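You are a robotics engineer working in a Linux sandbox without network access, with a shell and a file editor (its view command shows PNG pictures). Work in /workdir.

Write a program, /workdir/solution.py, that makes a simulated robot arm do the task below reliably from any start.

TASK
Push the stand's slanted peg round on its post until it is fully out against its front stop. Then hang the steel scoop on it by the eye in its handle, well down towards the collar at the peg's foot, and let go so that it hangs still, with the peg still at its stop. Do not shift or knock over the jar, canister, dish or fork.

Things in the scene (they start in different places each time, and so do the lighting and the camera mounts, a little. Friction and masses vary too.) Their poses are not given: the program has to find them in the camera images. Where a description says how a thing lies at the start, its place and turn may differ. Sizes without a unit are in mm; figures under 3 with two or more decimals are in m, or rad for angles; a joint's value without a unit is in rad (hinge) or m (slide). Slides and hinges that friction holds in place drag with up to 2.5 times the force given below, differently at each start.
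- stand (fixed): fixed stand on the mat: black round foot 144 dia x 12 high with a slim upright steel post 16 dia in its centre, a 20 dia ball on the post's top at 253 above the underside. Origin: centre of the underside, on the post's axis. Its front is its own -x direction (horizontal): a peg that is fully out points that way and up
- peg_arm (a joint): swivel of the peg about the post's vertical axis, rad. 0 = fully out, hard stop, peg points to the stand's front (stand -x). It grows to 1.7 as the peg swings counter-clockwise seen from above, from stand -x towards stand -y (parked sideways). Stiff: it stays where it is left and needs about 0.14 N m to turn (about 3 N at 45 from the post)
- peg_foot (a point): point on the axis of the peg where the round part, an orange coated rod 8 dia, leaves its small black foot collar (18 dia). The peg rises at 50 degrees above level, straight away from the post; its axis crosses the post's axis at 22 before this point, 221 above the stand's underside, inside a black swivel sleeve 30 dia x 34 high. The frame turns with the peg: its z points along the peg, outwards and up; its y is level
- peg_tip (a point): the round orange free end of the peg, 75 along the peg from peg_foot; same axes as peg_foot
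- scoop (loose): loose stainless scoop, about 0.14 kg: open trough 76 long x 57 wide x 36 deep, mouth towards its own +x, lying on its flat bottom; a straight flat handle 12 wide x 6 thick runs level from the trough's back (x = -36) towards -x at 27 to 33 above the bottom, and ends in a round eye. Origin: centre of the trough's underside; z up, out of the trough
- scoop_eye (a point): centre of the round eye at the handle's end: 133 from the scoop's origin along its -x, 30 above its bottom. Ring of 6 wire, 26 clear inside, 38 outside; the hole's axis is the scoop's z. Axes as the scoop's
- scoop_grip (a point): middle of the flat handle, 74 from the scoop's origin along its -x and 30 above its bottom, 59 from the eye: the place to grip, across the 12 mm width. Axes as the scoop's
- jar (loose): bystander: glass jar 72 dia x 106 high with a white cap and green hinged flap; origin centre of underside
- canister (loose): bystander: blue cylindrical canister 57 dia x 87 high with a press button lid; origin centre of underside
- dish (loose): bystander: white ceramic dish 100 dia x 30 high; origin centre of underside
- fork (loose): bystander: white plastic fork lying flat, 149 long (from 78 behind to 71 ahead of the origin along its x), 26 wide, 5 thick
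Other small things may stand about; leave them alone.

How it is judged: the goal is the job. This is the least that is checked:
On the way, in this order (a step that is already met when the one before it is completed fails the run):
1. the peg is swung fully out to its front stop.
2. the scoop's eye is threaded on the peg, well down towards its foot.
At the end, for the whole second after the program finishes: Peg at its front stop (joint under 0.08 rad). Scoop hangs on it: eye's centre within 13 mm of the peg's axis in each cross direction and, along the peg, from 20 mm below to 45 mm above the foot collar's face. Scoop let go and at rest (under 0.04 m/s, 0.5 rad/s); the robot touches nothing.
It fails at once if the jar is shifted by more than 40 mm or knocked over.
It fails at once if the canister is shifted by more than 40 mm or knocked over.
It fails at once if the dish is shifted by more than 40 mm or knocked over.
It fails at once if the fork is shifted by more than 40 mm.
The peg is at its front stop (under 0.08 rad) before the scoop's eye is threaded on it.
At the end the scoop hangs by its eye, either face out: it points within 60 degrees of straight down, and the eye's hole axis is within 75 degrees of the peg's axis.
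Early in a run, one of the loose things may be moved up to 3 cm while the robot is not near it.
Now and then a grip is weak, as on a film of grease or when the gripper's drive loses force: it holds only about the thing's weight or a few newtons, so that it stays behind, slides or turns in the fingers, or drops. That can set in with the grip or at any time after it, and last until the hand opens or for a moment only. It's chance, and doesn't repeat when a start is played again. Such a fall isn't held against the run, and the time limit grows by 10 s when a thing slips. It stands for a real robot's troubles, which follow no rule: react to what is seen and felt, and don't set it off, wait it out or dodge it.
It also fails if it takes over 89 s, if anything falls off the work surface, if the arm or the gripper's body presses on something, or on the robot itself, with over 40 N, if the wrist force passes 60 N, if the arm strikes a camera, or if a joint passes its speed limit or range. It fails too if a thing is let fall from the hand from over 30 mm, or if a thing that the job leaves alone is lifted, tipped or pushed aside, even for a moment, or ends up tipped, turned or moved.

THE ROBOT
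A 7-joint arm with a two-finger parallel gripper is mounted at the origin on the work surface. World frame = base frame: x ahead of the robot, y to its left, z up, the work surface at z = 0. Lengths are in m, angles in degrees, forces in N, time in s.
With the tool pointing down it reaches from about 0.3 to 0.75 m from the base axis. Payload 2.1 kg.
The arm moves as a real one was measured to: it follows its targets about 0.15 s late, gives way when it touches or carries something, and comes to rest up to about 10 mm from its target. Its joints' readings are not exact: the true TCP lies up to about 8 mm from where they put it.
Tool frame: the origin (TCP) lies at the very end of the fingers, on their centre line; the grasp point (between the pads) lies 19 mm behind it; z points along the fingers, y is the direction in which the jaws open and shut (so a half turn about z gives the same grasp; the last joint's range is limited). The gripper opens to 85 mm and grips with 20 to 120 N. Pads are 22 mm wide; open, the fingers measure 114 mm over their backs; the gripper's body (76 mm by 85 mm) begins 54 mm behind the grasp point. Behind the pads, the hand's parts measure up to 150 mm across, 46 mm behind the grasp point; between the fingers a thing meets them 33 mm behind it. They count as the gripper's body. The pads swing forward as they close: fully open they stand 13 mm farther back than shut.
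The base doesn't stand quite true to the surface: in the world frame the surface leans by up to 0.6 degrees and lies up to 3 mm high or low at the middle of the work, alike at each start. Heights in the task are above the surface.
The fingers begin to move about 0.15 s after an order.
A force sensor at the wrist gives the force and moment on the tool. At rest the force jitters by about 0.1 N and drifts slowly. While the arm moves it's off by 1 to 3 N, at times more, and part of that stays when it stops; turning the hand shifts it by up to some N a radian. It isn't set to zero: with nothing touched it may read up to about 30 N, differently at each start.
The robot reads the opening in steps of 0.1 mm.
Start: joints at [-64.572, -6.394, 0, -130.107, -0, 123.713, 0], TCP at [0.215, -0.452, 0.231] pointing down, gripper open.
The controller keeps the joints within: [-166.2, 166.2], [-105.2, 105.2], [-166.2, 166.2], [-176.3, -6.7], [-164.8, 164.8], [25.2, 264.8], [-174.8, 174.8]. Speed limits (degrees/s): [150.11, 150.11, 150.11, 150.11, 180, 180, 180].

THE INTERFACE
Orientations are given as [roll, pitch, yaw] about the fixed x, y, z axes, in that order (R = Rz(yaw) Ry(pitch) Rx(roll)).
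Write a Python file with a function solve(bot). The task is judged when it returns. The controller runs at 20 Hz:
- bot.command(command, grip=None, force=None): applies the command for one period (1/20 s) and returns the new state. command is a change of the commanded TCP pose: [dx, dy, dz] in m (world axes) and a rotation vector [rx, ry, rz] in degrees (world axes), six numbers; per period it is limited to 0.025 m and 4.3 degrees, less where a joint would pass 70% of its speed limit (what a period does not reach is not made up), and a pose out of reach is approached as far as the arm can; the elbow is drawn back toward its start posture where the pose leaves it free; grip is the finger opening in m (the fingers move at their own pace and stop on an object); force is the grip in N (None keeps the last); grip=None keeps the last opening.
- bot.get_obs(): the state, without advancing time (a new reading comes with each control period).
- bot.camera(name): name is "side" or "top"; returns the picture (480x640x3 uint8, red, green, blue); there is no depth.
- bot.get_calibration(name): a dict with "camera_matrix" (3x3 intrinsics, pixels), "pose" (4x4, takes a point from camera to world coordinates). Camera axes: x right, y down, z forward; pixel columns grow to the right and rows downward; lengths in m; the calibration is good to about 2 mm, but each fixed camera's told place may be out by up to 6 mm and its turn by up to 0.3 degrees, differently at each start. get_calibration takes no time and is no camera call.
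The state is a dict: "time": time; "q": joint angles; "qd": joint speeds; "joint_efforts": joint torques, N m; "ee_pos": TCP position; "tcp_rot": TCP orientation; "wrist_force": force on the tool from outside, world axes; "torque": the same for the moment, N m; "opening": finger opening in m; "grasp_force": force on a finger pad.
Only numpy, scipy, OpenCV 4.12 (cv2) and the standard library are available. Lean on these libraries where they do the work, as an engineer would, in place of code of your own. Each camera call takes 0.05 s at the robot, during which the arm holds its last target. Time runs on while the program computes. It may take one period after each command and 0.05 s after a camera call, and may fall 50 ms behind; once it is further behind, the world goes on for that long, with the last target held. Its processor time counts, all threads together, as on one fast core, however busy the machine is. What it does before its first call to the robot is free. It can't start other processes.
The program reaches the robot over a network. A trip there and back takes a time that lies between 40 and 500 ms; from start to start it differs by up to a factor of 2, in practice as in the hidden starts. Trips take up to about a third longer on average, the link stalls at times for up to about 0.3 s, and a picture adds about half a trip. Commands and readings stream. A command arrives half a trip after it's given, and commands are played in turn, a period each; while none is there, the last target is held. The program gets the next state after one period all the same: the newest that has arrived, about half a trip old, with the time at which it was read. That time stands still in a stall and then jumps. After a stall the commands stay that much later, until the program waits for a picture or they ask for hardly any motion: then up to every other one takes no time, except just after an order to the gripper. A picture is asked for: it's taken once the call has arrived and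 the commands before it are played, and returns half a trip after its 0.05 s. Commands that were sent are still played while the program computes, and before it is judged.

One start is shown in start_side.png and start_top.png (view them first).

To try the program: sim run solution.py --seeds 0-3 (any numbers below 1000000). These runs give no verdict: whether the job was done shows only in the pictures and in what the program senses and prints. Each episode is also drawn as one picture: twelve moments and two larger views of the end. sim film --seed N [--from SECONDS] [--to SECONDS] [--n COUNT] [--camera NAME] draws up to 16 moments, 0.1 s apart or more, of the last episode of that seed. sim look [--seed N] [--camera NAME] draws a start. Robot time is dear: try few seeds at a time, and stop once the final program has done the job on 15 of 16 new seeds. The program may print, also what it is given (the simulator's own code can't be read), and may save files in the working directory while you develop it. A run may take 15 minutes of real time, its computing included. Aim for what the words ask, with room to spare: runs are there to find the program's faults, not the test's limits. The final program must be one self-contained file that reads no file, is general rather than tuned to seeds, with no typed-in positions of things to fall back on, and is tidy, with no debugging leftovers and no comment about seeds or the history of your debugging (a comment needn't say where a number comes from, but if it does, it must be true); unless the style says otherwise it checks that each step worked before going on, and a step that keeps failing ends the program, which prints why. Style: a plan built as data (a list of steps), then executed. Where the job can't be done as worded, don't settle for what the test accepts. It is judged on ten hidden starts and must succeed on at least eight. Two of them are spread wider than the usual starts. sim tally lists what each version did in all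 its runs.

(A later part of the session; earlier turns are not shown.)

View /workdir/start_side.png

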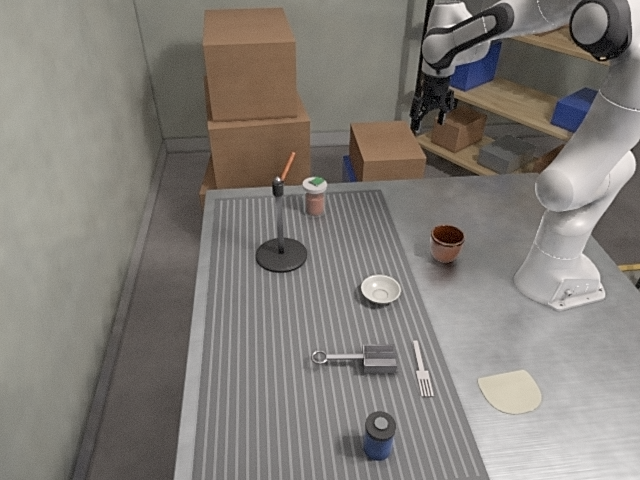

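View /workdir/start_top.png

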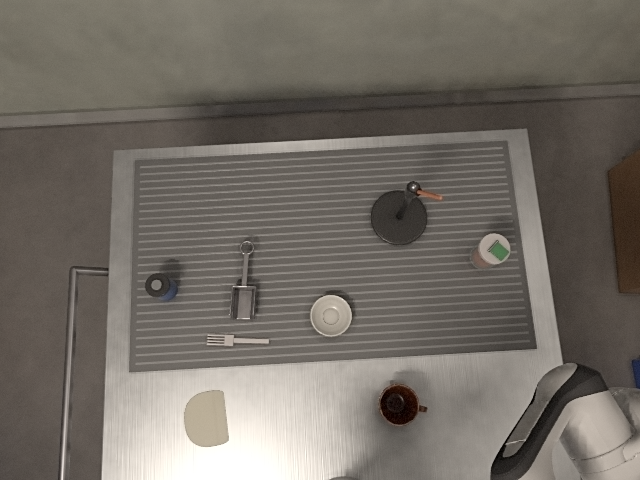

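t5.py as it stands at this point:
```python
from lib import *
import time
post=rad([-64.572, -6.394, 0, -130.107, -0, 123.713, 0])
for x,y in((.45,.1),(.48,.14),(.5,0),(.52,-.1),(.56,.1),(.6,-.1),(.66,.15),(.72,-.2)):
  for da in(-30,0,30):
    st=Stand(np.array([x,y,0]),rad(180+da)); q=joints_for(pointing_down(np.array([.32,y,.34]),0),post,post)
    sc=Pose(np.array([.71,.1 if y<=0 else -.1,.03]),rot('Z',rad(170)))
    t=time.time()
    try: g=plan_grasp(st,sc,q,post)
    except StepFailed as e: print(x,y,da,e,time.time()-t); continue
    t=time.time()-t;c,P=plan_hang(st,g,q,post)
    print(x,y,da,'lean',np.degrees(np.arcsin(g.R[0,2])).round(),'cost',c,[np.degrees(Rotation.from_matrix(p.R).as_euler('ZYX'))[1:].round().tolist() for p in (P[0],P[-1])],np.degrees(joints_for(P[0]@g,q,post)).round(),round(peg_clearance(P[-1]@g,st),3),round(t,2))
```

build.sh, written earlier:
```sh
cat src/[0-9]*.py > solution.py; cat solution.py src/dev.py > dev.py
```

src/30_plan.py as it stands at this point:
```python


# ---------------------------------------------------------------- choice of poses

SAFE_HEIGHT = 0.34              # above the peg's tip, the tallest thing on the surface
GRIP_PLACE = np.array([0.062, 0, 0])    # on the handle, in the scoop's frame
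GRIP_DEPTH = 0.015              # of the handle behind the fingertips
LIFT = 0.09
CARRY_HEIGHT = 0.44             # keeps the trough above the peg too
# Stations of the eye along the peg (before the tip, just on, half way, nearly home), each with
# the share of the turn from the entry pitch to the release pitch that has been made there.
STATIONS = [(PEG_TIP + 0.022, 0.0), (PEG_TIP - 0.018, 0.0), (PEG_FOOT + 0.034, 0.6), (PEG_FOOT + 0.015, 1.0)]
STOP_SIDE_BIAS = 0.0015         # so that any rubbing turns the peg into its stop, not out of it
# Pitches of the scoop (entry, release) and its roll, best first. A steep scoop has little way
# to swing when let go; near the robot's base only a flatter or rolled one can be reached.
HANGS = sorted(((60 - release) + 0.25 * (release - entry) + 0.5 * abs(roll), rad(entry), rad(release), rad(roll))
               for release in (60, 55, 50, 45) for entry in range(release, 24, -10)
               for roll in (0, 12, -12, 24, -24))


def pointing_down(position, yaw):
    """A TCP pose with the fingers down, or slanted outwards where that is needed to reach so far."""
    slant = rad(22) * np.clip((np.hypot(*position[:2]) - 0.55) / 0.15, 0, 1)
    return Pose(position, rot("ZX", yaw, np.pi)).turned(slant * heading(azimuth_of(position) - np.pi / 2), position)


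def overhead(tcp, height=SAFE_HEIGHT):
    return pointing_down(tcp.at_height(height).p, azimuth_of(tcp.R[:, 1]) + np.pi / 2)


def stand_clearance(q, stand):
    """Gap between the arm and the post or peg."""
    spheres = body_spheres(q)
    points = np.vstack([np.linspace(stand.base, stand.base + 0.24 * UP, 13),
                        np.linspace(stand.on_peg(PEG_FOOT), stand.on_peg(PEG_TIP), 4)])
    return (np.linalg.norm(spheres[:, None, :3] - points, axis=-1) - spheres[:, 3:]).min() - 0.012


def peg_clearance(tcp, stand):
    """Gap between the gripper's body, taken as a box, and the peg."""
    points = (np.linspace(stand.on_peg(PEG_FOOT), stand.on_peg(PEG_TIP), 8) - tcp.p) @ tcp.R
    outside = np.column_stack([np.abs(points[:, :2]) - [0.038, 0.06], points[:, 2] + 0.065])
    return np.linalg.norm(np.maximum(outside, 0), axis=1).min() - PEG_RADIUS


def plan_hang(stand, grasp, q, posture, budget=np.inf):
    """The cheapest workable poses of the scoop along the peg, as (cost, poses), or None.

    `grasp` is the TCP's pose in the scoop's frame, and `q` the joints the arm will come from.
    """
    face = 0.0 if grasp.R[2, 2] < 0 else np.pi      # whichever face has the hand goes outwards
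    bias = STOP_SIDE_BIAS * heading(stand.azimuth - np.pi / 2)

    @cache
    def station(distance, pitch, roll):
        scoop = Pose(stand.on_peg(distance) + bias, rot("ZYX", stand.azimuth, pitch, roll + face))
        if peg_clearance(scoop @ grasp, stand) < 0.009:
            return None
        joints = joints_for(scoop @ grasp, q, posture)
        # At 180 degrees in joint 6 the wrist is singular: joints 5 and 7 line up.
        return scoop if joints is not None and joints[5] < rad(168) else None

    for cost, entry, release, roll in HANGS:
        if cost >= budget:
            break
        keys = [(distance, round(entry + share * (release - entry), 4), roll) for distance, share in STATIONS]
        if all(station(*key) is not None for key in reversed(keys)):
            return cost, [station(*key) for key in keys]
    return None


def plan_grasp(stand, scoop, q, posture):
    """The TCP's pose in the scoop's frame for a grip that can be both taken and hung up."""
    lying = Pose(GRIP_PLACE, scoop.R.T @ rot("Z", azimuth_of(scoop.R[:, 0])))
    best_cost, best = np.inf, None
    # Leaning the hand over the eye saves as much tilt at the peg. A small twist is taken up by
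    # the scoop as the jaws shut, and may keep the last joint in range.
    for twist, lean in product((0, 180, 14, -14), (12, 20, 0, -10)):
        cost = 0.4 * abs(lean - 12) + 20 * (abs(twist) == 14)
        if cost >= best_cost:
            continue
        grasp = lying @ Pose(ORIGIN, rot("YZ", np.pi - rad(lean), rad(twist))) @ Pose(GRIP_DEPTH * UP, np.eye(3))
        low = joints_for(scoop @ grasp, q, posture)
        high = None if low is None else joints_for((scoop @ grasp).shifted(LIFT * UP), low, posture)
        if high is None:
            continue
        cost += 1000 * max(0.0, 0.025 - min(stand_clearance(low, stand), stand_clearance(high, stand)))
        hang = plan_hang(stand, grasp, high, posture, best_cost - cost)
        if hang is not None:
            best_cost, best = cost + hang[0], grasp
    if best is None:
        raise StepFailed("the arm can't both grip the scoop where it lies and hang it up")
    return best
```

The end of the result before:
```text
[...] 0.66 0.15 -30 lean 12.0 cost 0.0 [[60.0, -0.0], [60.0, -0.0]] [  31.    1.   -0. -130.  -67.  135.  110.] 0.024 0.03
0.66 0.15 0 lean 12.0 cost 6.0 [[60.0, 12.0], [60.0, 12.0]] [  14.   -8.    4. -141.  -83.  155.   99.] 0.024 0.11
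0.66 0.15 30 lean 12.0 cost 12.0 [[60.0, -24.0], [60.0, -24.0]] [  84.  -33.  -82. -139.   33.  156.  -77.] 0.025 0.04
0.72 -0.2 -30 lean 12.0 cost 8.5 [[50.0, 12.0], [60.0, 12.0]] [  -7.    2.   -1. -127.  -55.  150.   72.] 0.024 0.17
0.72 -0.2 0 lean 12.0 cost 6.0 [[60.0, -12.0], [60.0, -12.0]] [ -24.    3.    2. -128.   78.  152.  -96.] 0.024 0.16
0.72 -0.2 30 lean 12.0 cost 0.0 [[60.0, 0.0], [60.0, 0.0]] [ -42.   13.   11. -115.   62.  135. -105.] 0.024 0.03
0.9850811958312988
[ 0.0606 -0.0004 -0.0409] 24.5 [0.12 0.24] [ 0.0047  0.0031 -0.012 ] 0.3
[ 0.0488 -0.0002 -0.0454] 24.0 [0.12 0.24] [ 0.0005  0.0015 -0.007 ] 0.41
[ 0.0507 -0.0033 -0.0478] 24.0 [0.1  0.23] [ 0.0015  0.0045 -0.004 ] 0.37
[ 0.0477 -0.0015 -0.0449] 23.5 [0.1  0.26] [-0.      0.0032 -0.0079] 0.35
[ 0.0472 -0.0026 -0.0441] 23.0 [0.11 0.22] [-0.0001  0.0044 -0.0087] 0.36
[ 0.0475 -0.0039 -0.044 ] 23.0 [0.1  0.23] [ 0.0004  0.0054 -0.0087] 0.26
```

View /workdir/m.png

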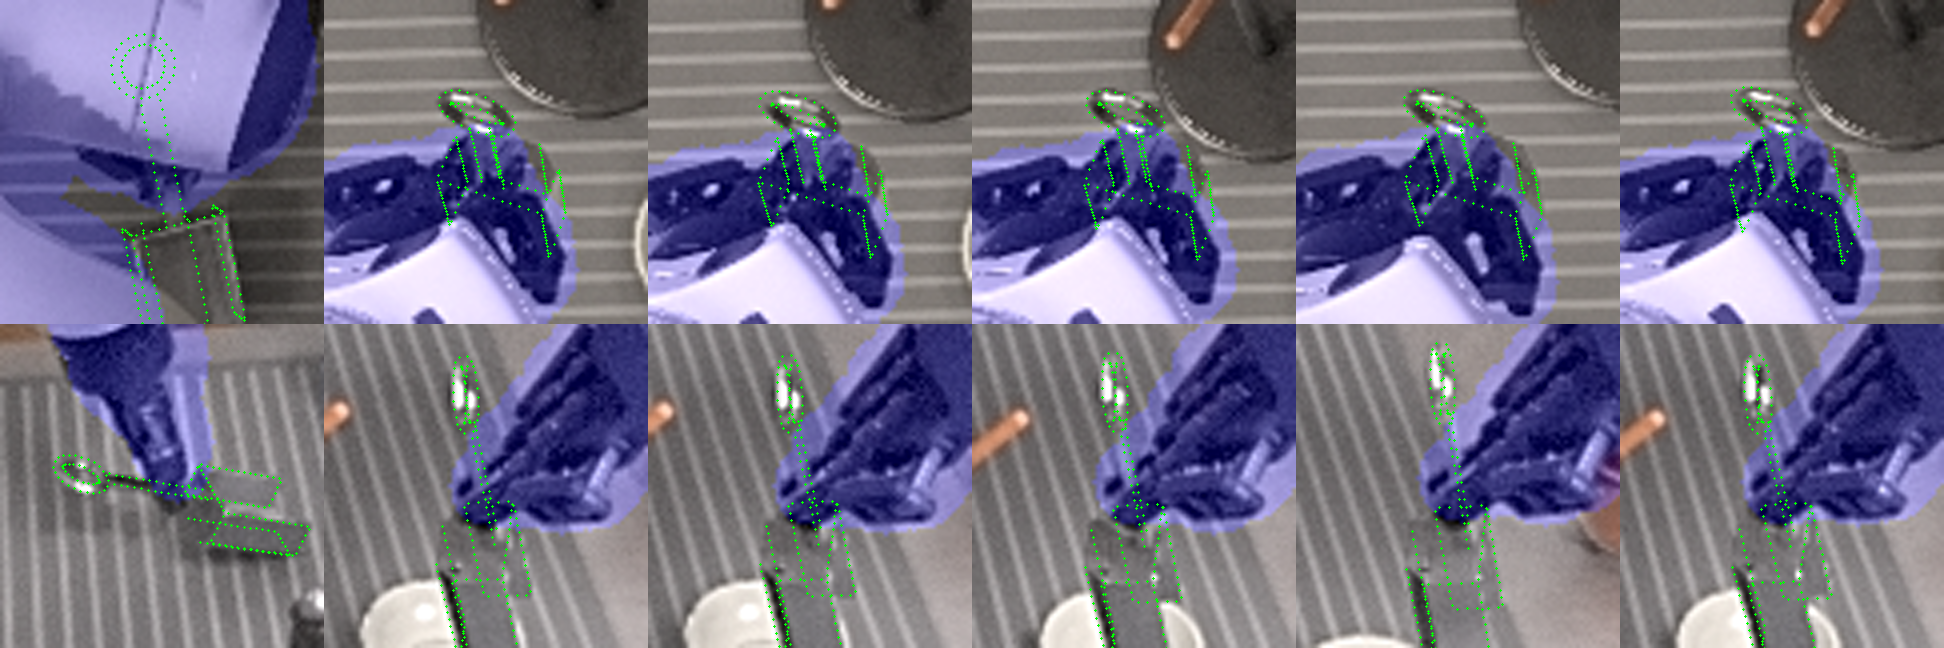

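```bash
cd /workdir; python - <<'E'
s=open('src/30_plan.py').read()
a=s.index("        if peg_clearance(scoop @ grasp, stand) < 0.009");b=s.index("\n    for cost, entry")
s=s[:a]+"""        tcp = scoop @ grasp
        return scoop if peg_clearance(tcp, stand) > 0.009 and joints_for(tcp, q, posture) is not None else None
"""+s[b:]
open('src/30_plan.py','w').write(s)
E
sh build.sh; python t5.py; sim run dev.py --seeds 0-2
```

```text
0.45 0.1 -30 lean 12.0 cost 0.0 [[60.0, -0.0], [60.0, -0.0]] [  26.  -37.   19. -165.  -51.  134.  107.] 0.024 0.04
0.45 0.1 0 lean 12.0 cost 14.5 [[50.0, 24.0], [60.0, 24.0]] [  22.  -49.   18. -170.  -37.  132.   72.] 0.025 0.18
0.45 0.1 30 lean 12.0 cost 12.0 [[60.0, -24.0], [60.0, -24.0]] [   1.  -43.  -20. -170.   50.  130.  -94.] 0.025 0.21
0.48 0.14 -30 lean 12.0 cost 0.0 [[60.0, -0.0], [60.0, -0.0]] [  29.  -25.   17. -156.  -56.  131.  113.] 0.024 0.03
0.48 0.14 0 lean 12.0 cost 8.5 [[50.0, 12.0], [60.0, 12.0]] [  16.  -46.   18. -170.  -33.  148.   63.] 0.024 0.08
0.48 0.14 30 lean 20.0 cost 8.5 [[50.0, -12.0], [60.0, -12.0]] [  15.  -44.  -13. -167.   24.  144.  -50.] 0.016 0.22
0.5 0 -30 lean 12.0 cost 2.5 [[50.0, 0.0], [60.0, -0.0]] [   1.  -42.   18. -168.  -31.  150.   72.] 0.024 0.03
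0.5 0 0 lean 12.0 cost 23.5 [[35.0, 12.0], [45.0, 12.0]] [  -0.  -49.    8. -168.  -13.  140.   19.] 0.012 0.67
0.5 0 30 lean 12.0 cost 2.5 [[50.0, 0.0], [60.0, 0.0]] [  -1.  -43.  -18. -168.   31.  150.  -71.] 0.024 0.04
0.52 -0.1 -30 lean 12.0 cost 2.5 [[50.0, 0.0], [60.0, -0.0]] [ -18.  -42.   18. -171.  -21.  164.   48.] 0.024 0.06
0.52 -0.1 0 lean 20.0 cost 2.5 [[50.0, 0.0], [60.0, 0.0]] [ -10.  -41.   -6. -169.   10.  157.  -24.] 0.016 0.13
0.52 -0.1 30 lean 12.0 cost 0.0 [[60.0, 0.0], [60.0, 0.0]] [ -18.  -25.  -16. -156.   60.  138. -110.] 0.024 0.03
0.56 0.1 -30 lean 12.0 cost 0.0 [[60.0, -0.0], [60.0, -0.0]] [  18.  -18.   13. -150.  -65.  139.  111.] 0.024 0.02
0.56 0.1 0 lean 12.0 cost 2.5 [[50.0, 0.0], [60.0, 0.0]] [   1.  -33.   14. -168.  -13.  172.   27.] 0.024 0.04
0.56 0.1 30 lean 12.0 cost 0.0 [[60.0, 0.0], [60.0, 0.0]] [  45.  -38.  -46. -170.   15.  184.  -51.] 0.024 0.02
0.6 -0.1 -30 lean 12.0 cost 0.0 [[60.0, -0.0], [60.0, -0.0]] [ -56.  -33.   56. -162.  -16.  185.   52.] 0.024 0.02
0.6 -0.1 0 lean 12.0 cost 0.0 [[60.0, 0.0], [60.0, 0.0]] [  23.  -23.  -39. -167.   -1.  194.  -19.] 0.024 0.02
0.6 -0.1 30 lean 12.0 cost 0.0 [[60.0, 0.0], [60.0, 0.0]] [ -19.  -12.   -9. -144.   69.  139. -111.] 0.024 0.02
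0.66 0.15 -30 lean 12.0 cost 0.0 [[60.0, -0.0], [60.0, -0.0]] [  31.    1.   -0. -130.  -67.  135.  110.] 0.024 0.02
0.66 0.15 0 lean 12.0 cost 0.0 [[60.0, 0.0], [60.0, 0.0]] [ -52.  -21.   69. -154.   -9.  192.   33.] 0.024 0.02
0.66 0.15 30 lean 12.0 cost 0.0 [[60.0, 0.0], [60.0, 0.0]] [  80.  -25.  -72. -152.   13.  189.  -44.] 0.024 0.02
0.72 -0.2 -30 lean 12.0 cost 0.0 [[60.0, -0.0], [60.0, -0.0]] [-111.  -21.   97. -140.  -15.  188.   41.] 0.024 0.02
0.72 -0.2 0 lean 12.0 cost 0.0 [[60.0, 0.0], [60.0, 0.0]] [ -15.    3.    0. -130.   88.  169.  -98.] 0.024 0.02
0.72 -0.2 30 lean 12.0 cost 0.0 [[60.0, 0.0], [60.0, 0.0]] [ -42.   13.   11. -115.   62.  135. -105.] 0.024 0.02
seed 0: ran (69.59 s, 1.4 s of it while the program computed)
  peaks (forces smoothed over 0.04 s; joint_speed as a share of its limit): {'wrist_N': 21.94, 'joint_speed': 0.62}
  printed:
      0.0 find stand [0.604 0.098] az 231.0 felt None sh [[0.0, 0.0], [0.0, 0.0]]
      18.2 check peg [0.604 0.098] az 161.0 felt 180 sh [[-0.9, -0.1], [3.8, -1.5]]
      18.2 find scoop [ 0.712 -0.212  0.03 ] [-166.    0.    0.] lean 12
         track lift scoop d [-0.5  3.7 -8. ] turn 3.5 [0.21 0.36] peg [-226.7  276.7]
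      33.1 carry scoop [[60.0, 0.0], [60.0, 0.0]] q [ -19.  -36.   42. -155.  -20.  160.   60.]
         track aim eye d [ 6.9 -1.4 -3. ] turn -1.0 [0.11 0.27] peg [117.7   5.3]
         track aim eye d [-2.9 -1.2  1. ] turn 0.5 [0.09 0.28] peg [120.7   3.8]
         track aim eye d [3.  1.5 5. ] turn 2.0 [0.14 0.31] peg [122.8   6.2]
         track aim eye d [-0.3  1.9 -0.6] turn 0.5 [0.12 0.33] peg [117.9   1.4]
      45.1 aim eye 
         track thread eye d [ 2.   0.9 -1.6] turn -0.5 [0.14 0.32] peg [75.8  2. ]
         track thread eye d [-0.1 -0.3 -1.1] turn -1.0 [0.16 0.25] peg [53.8  4.9]
         track thread eye d [0.1 1.1 0.1] turn 0.0 [0.17 0.26] peg [36.9  1.8]
      58.0 seat eye [27.3  8.7]
      68.2 check result 
    Done: the scoop hangs on the peg, and the peg is at its stop.
    /workdir/data/r_1799218930332.pkl
seed 1: ran (62.53 s, 1.0 s of it while the program computed)
  peaks (forces smoothed over 0.04 s; joint_speed as a share of its limit): {'wrist_N': 24.68, 'joint_speed': 0.7}
  printed:
      0.0 find stand [ 0.638 -0.122] az 281.5 felt None sh [[0.0, 0.0], [0.0, 0.0]]
      17.4 check peg [ 0.638 -0.122] az 199.0 felt 241 sh [[0.4, -0.2], [-2.1, -3.5]]
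      17.4 find scoop [0.74  0.069 0.03 ] [172.   0.   0.] lean 12
         track lift scoop d [ 0.2 -8.1 -3. ] turn -2.0 [0.1  0.33] peg [-196.2  164.3]
      31.3 carry scoop [[60.0, 0.0], [60.0, 0.0]] q [  20.  -21.  -42. -147.   52.  158.  -88.]
         track aim eye d [ -1.  -14.1  11.1] turn 1.5 [0.19 0.23] peg [134.6  14.6]
         track aim eye d [ 1.5  0.1 -1.4] turn 0.0 [0.15 0.27] peg [116.6   1.4]
      40.6 aim eye 
         track thread eye d [-0.7  0.1  1.7] turn 0.0 [0.12 0.24] peg [81.2  1.2]
         track thread eye d [-0.7  1.7  1.8] turn 0.5 [0.13 0.2 ] peg [58.2  0.7]
         track thread eye d [ 0.1 -0.4  1.1] turn -0.5 [0.16 0.23] peg [38.2  1.3]
      51.4 seat eye [26.1  7.4]
      61.1 check result 
    Done: the scoop hangs on the peg, and the peg is at its stop.
    /workdir/data/r_1799218908807.pkl
seed 2: ran (61.95 s, 1.2 s of it while the program computed)
  peaks (forces smoothed over 0.04 s; joint_speed as a share of its limit): {'wrist_N': 22.07, 'joint_speed': 0.7}
  printed:
      0.0 find stand [0.664 0.178] az 221.3 felt None sh [[0.0, 0.0], [0.0, 0.0]]
      18.3 check peg [0.664 0.178] az 162.3 felt 177 sh [[-1.4, -0.8], [0.2, 0.1]]
      18.3 find scoop [ 0.667 -0.083  0.03 ] [169.   0.   0.] lean 12
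         track lift scoop d [-4.   2.8 -5.5] turn 1.0 [0.04 0.31] peg [-150.4  246.4]
      32.4 carry scoop [[60.0, 0.0], [60.0, 0.0]] q [  -4.   -9.   32. -137.  -62.  147.   95.]
         track aim eye d [12.9 -1.6  0.1] turn 1.0 [0.12 0.19] peg [119.3  13.9]
         track aim eye d [-0.   1.3 -1.1] turn 0.0 [0.11 0.19] peg [118.3   0.7]
      39.3 aim eye 
         track thread eye d [-1.5 -0.1  0.4] turn 0.5 [0.14 0.19] peg [79.2  3.1]
         track thread eye d [ 1.   0.6 -0.2] turn 0.0 [0.13 0.16] peg [55.4  1.6]
         track thread eye d [-0.9 -0.3 -0.6] turn 0.5 [0.16 0.17] peg [36.7  2.7]
      50.4 seat eye [25.5  9.4]
      60.6 check result 
    Done: the scoop hangs on the peg, and the peg is at its stop.
    /workdir/data/r_1799218913228.pkl
seed 0 drawn, picture: /workdir/pics/film_21_0.png
seed 1 drawn, picture: /workdir/pics/film_21_1.png
seed 2 drawn, picture: /workdir/pics/film_21_2.png
3 run
```

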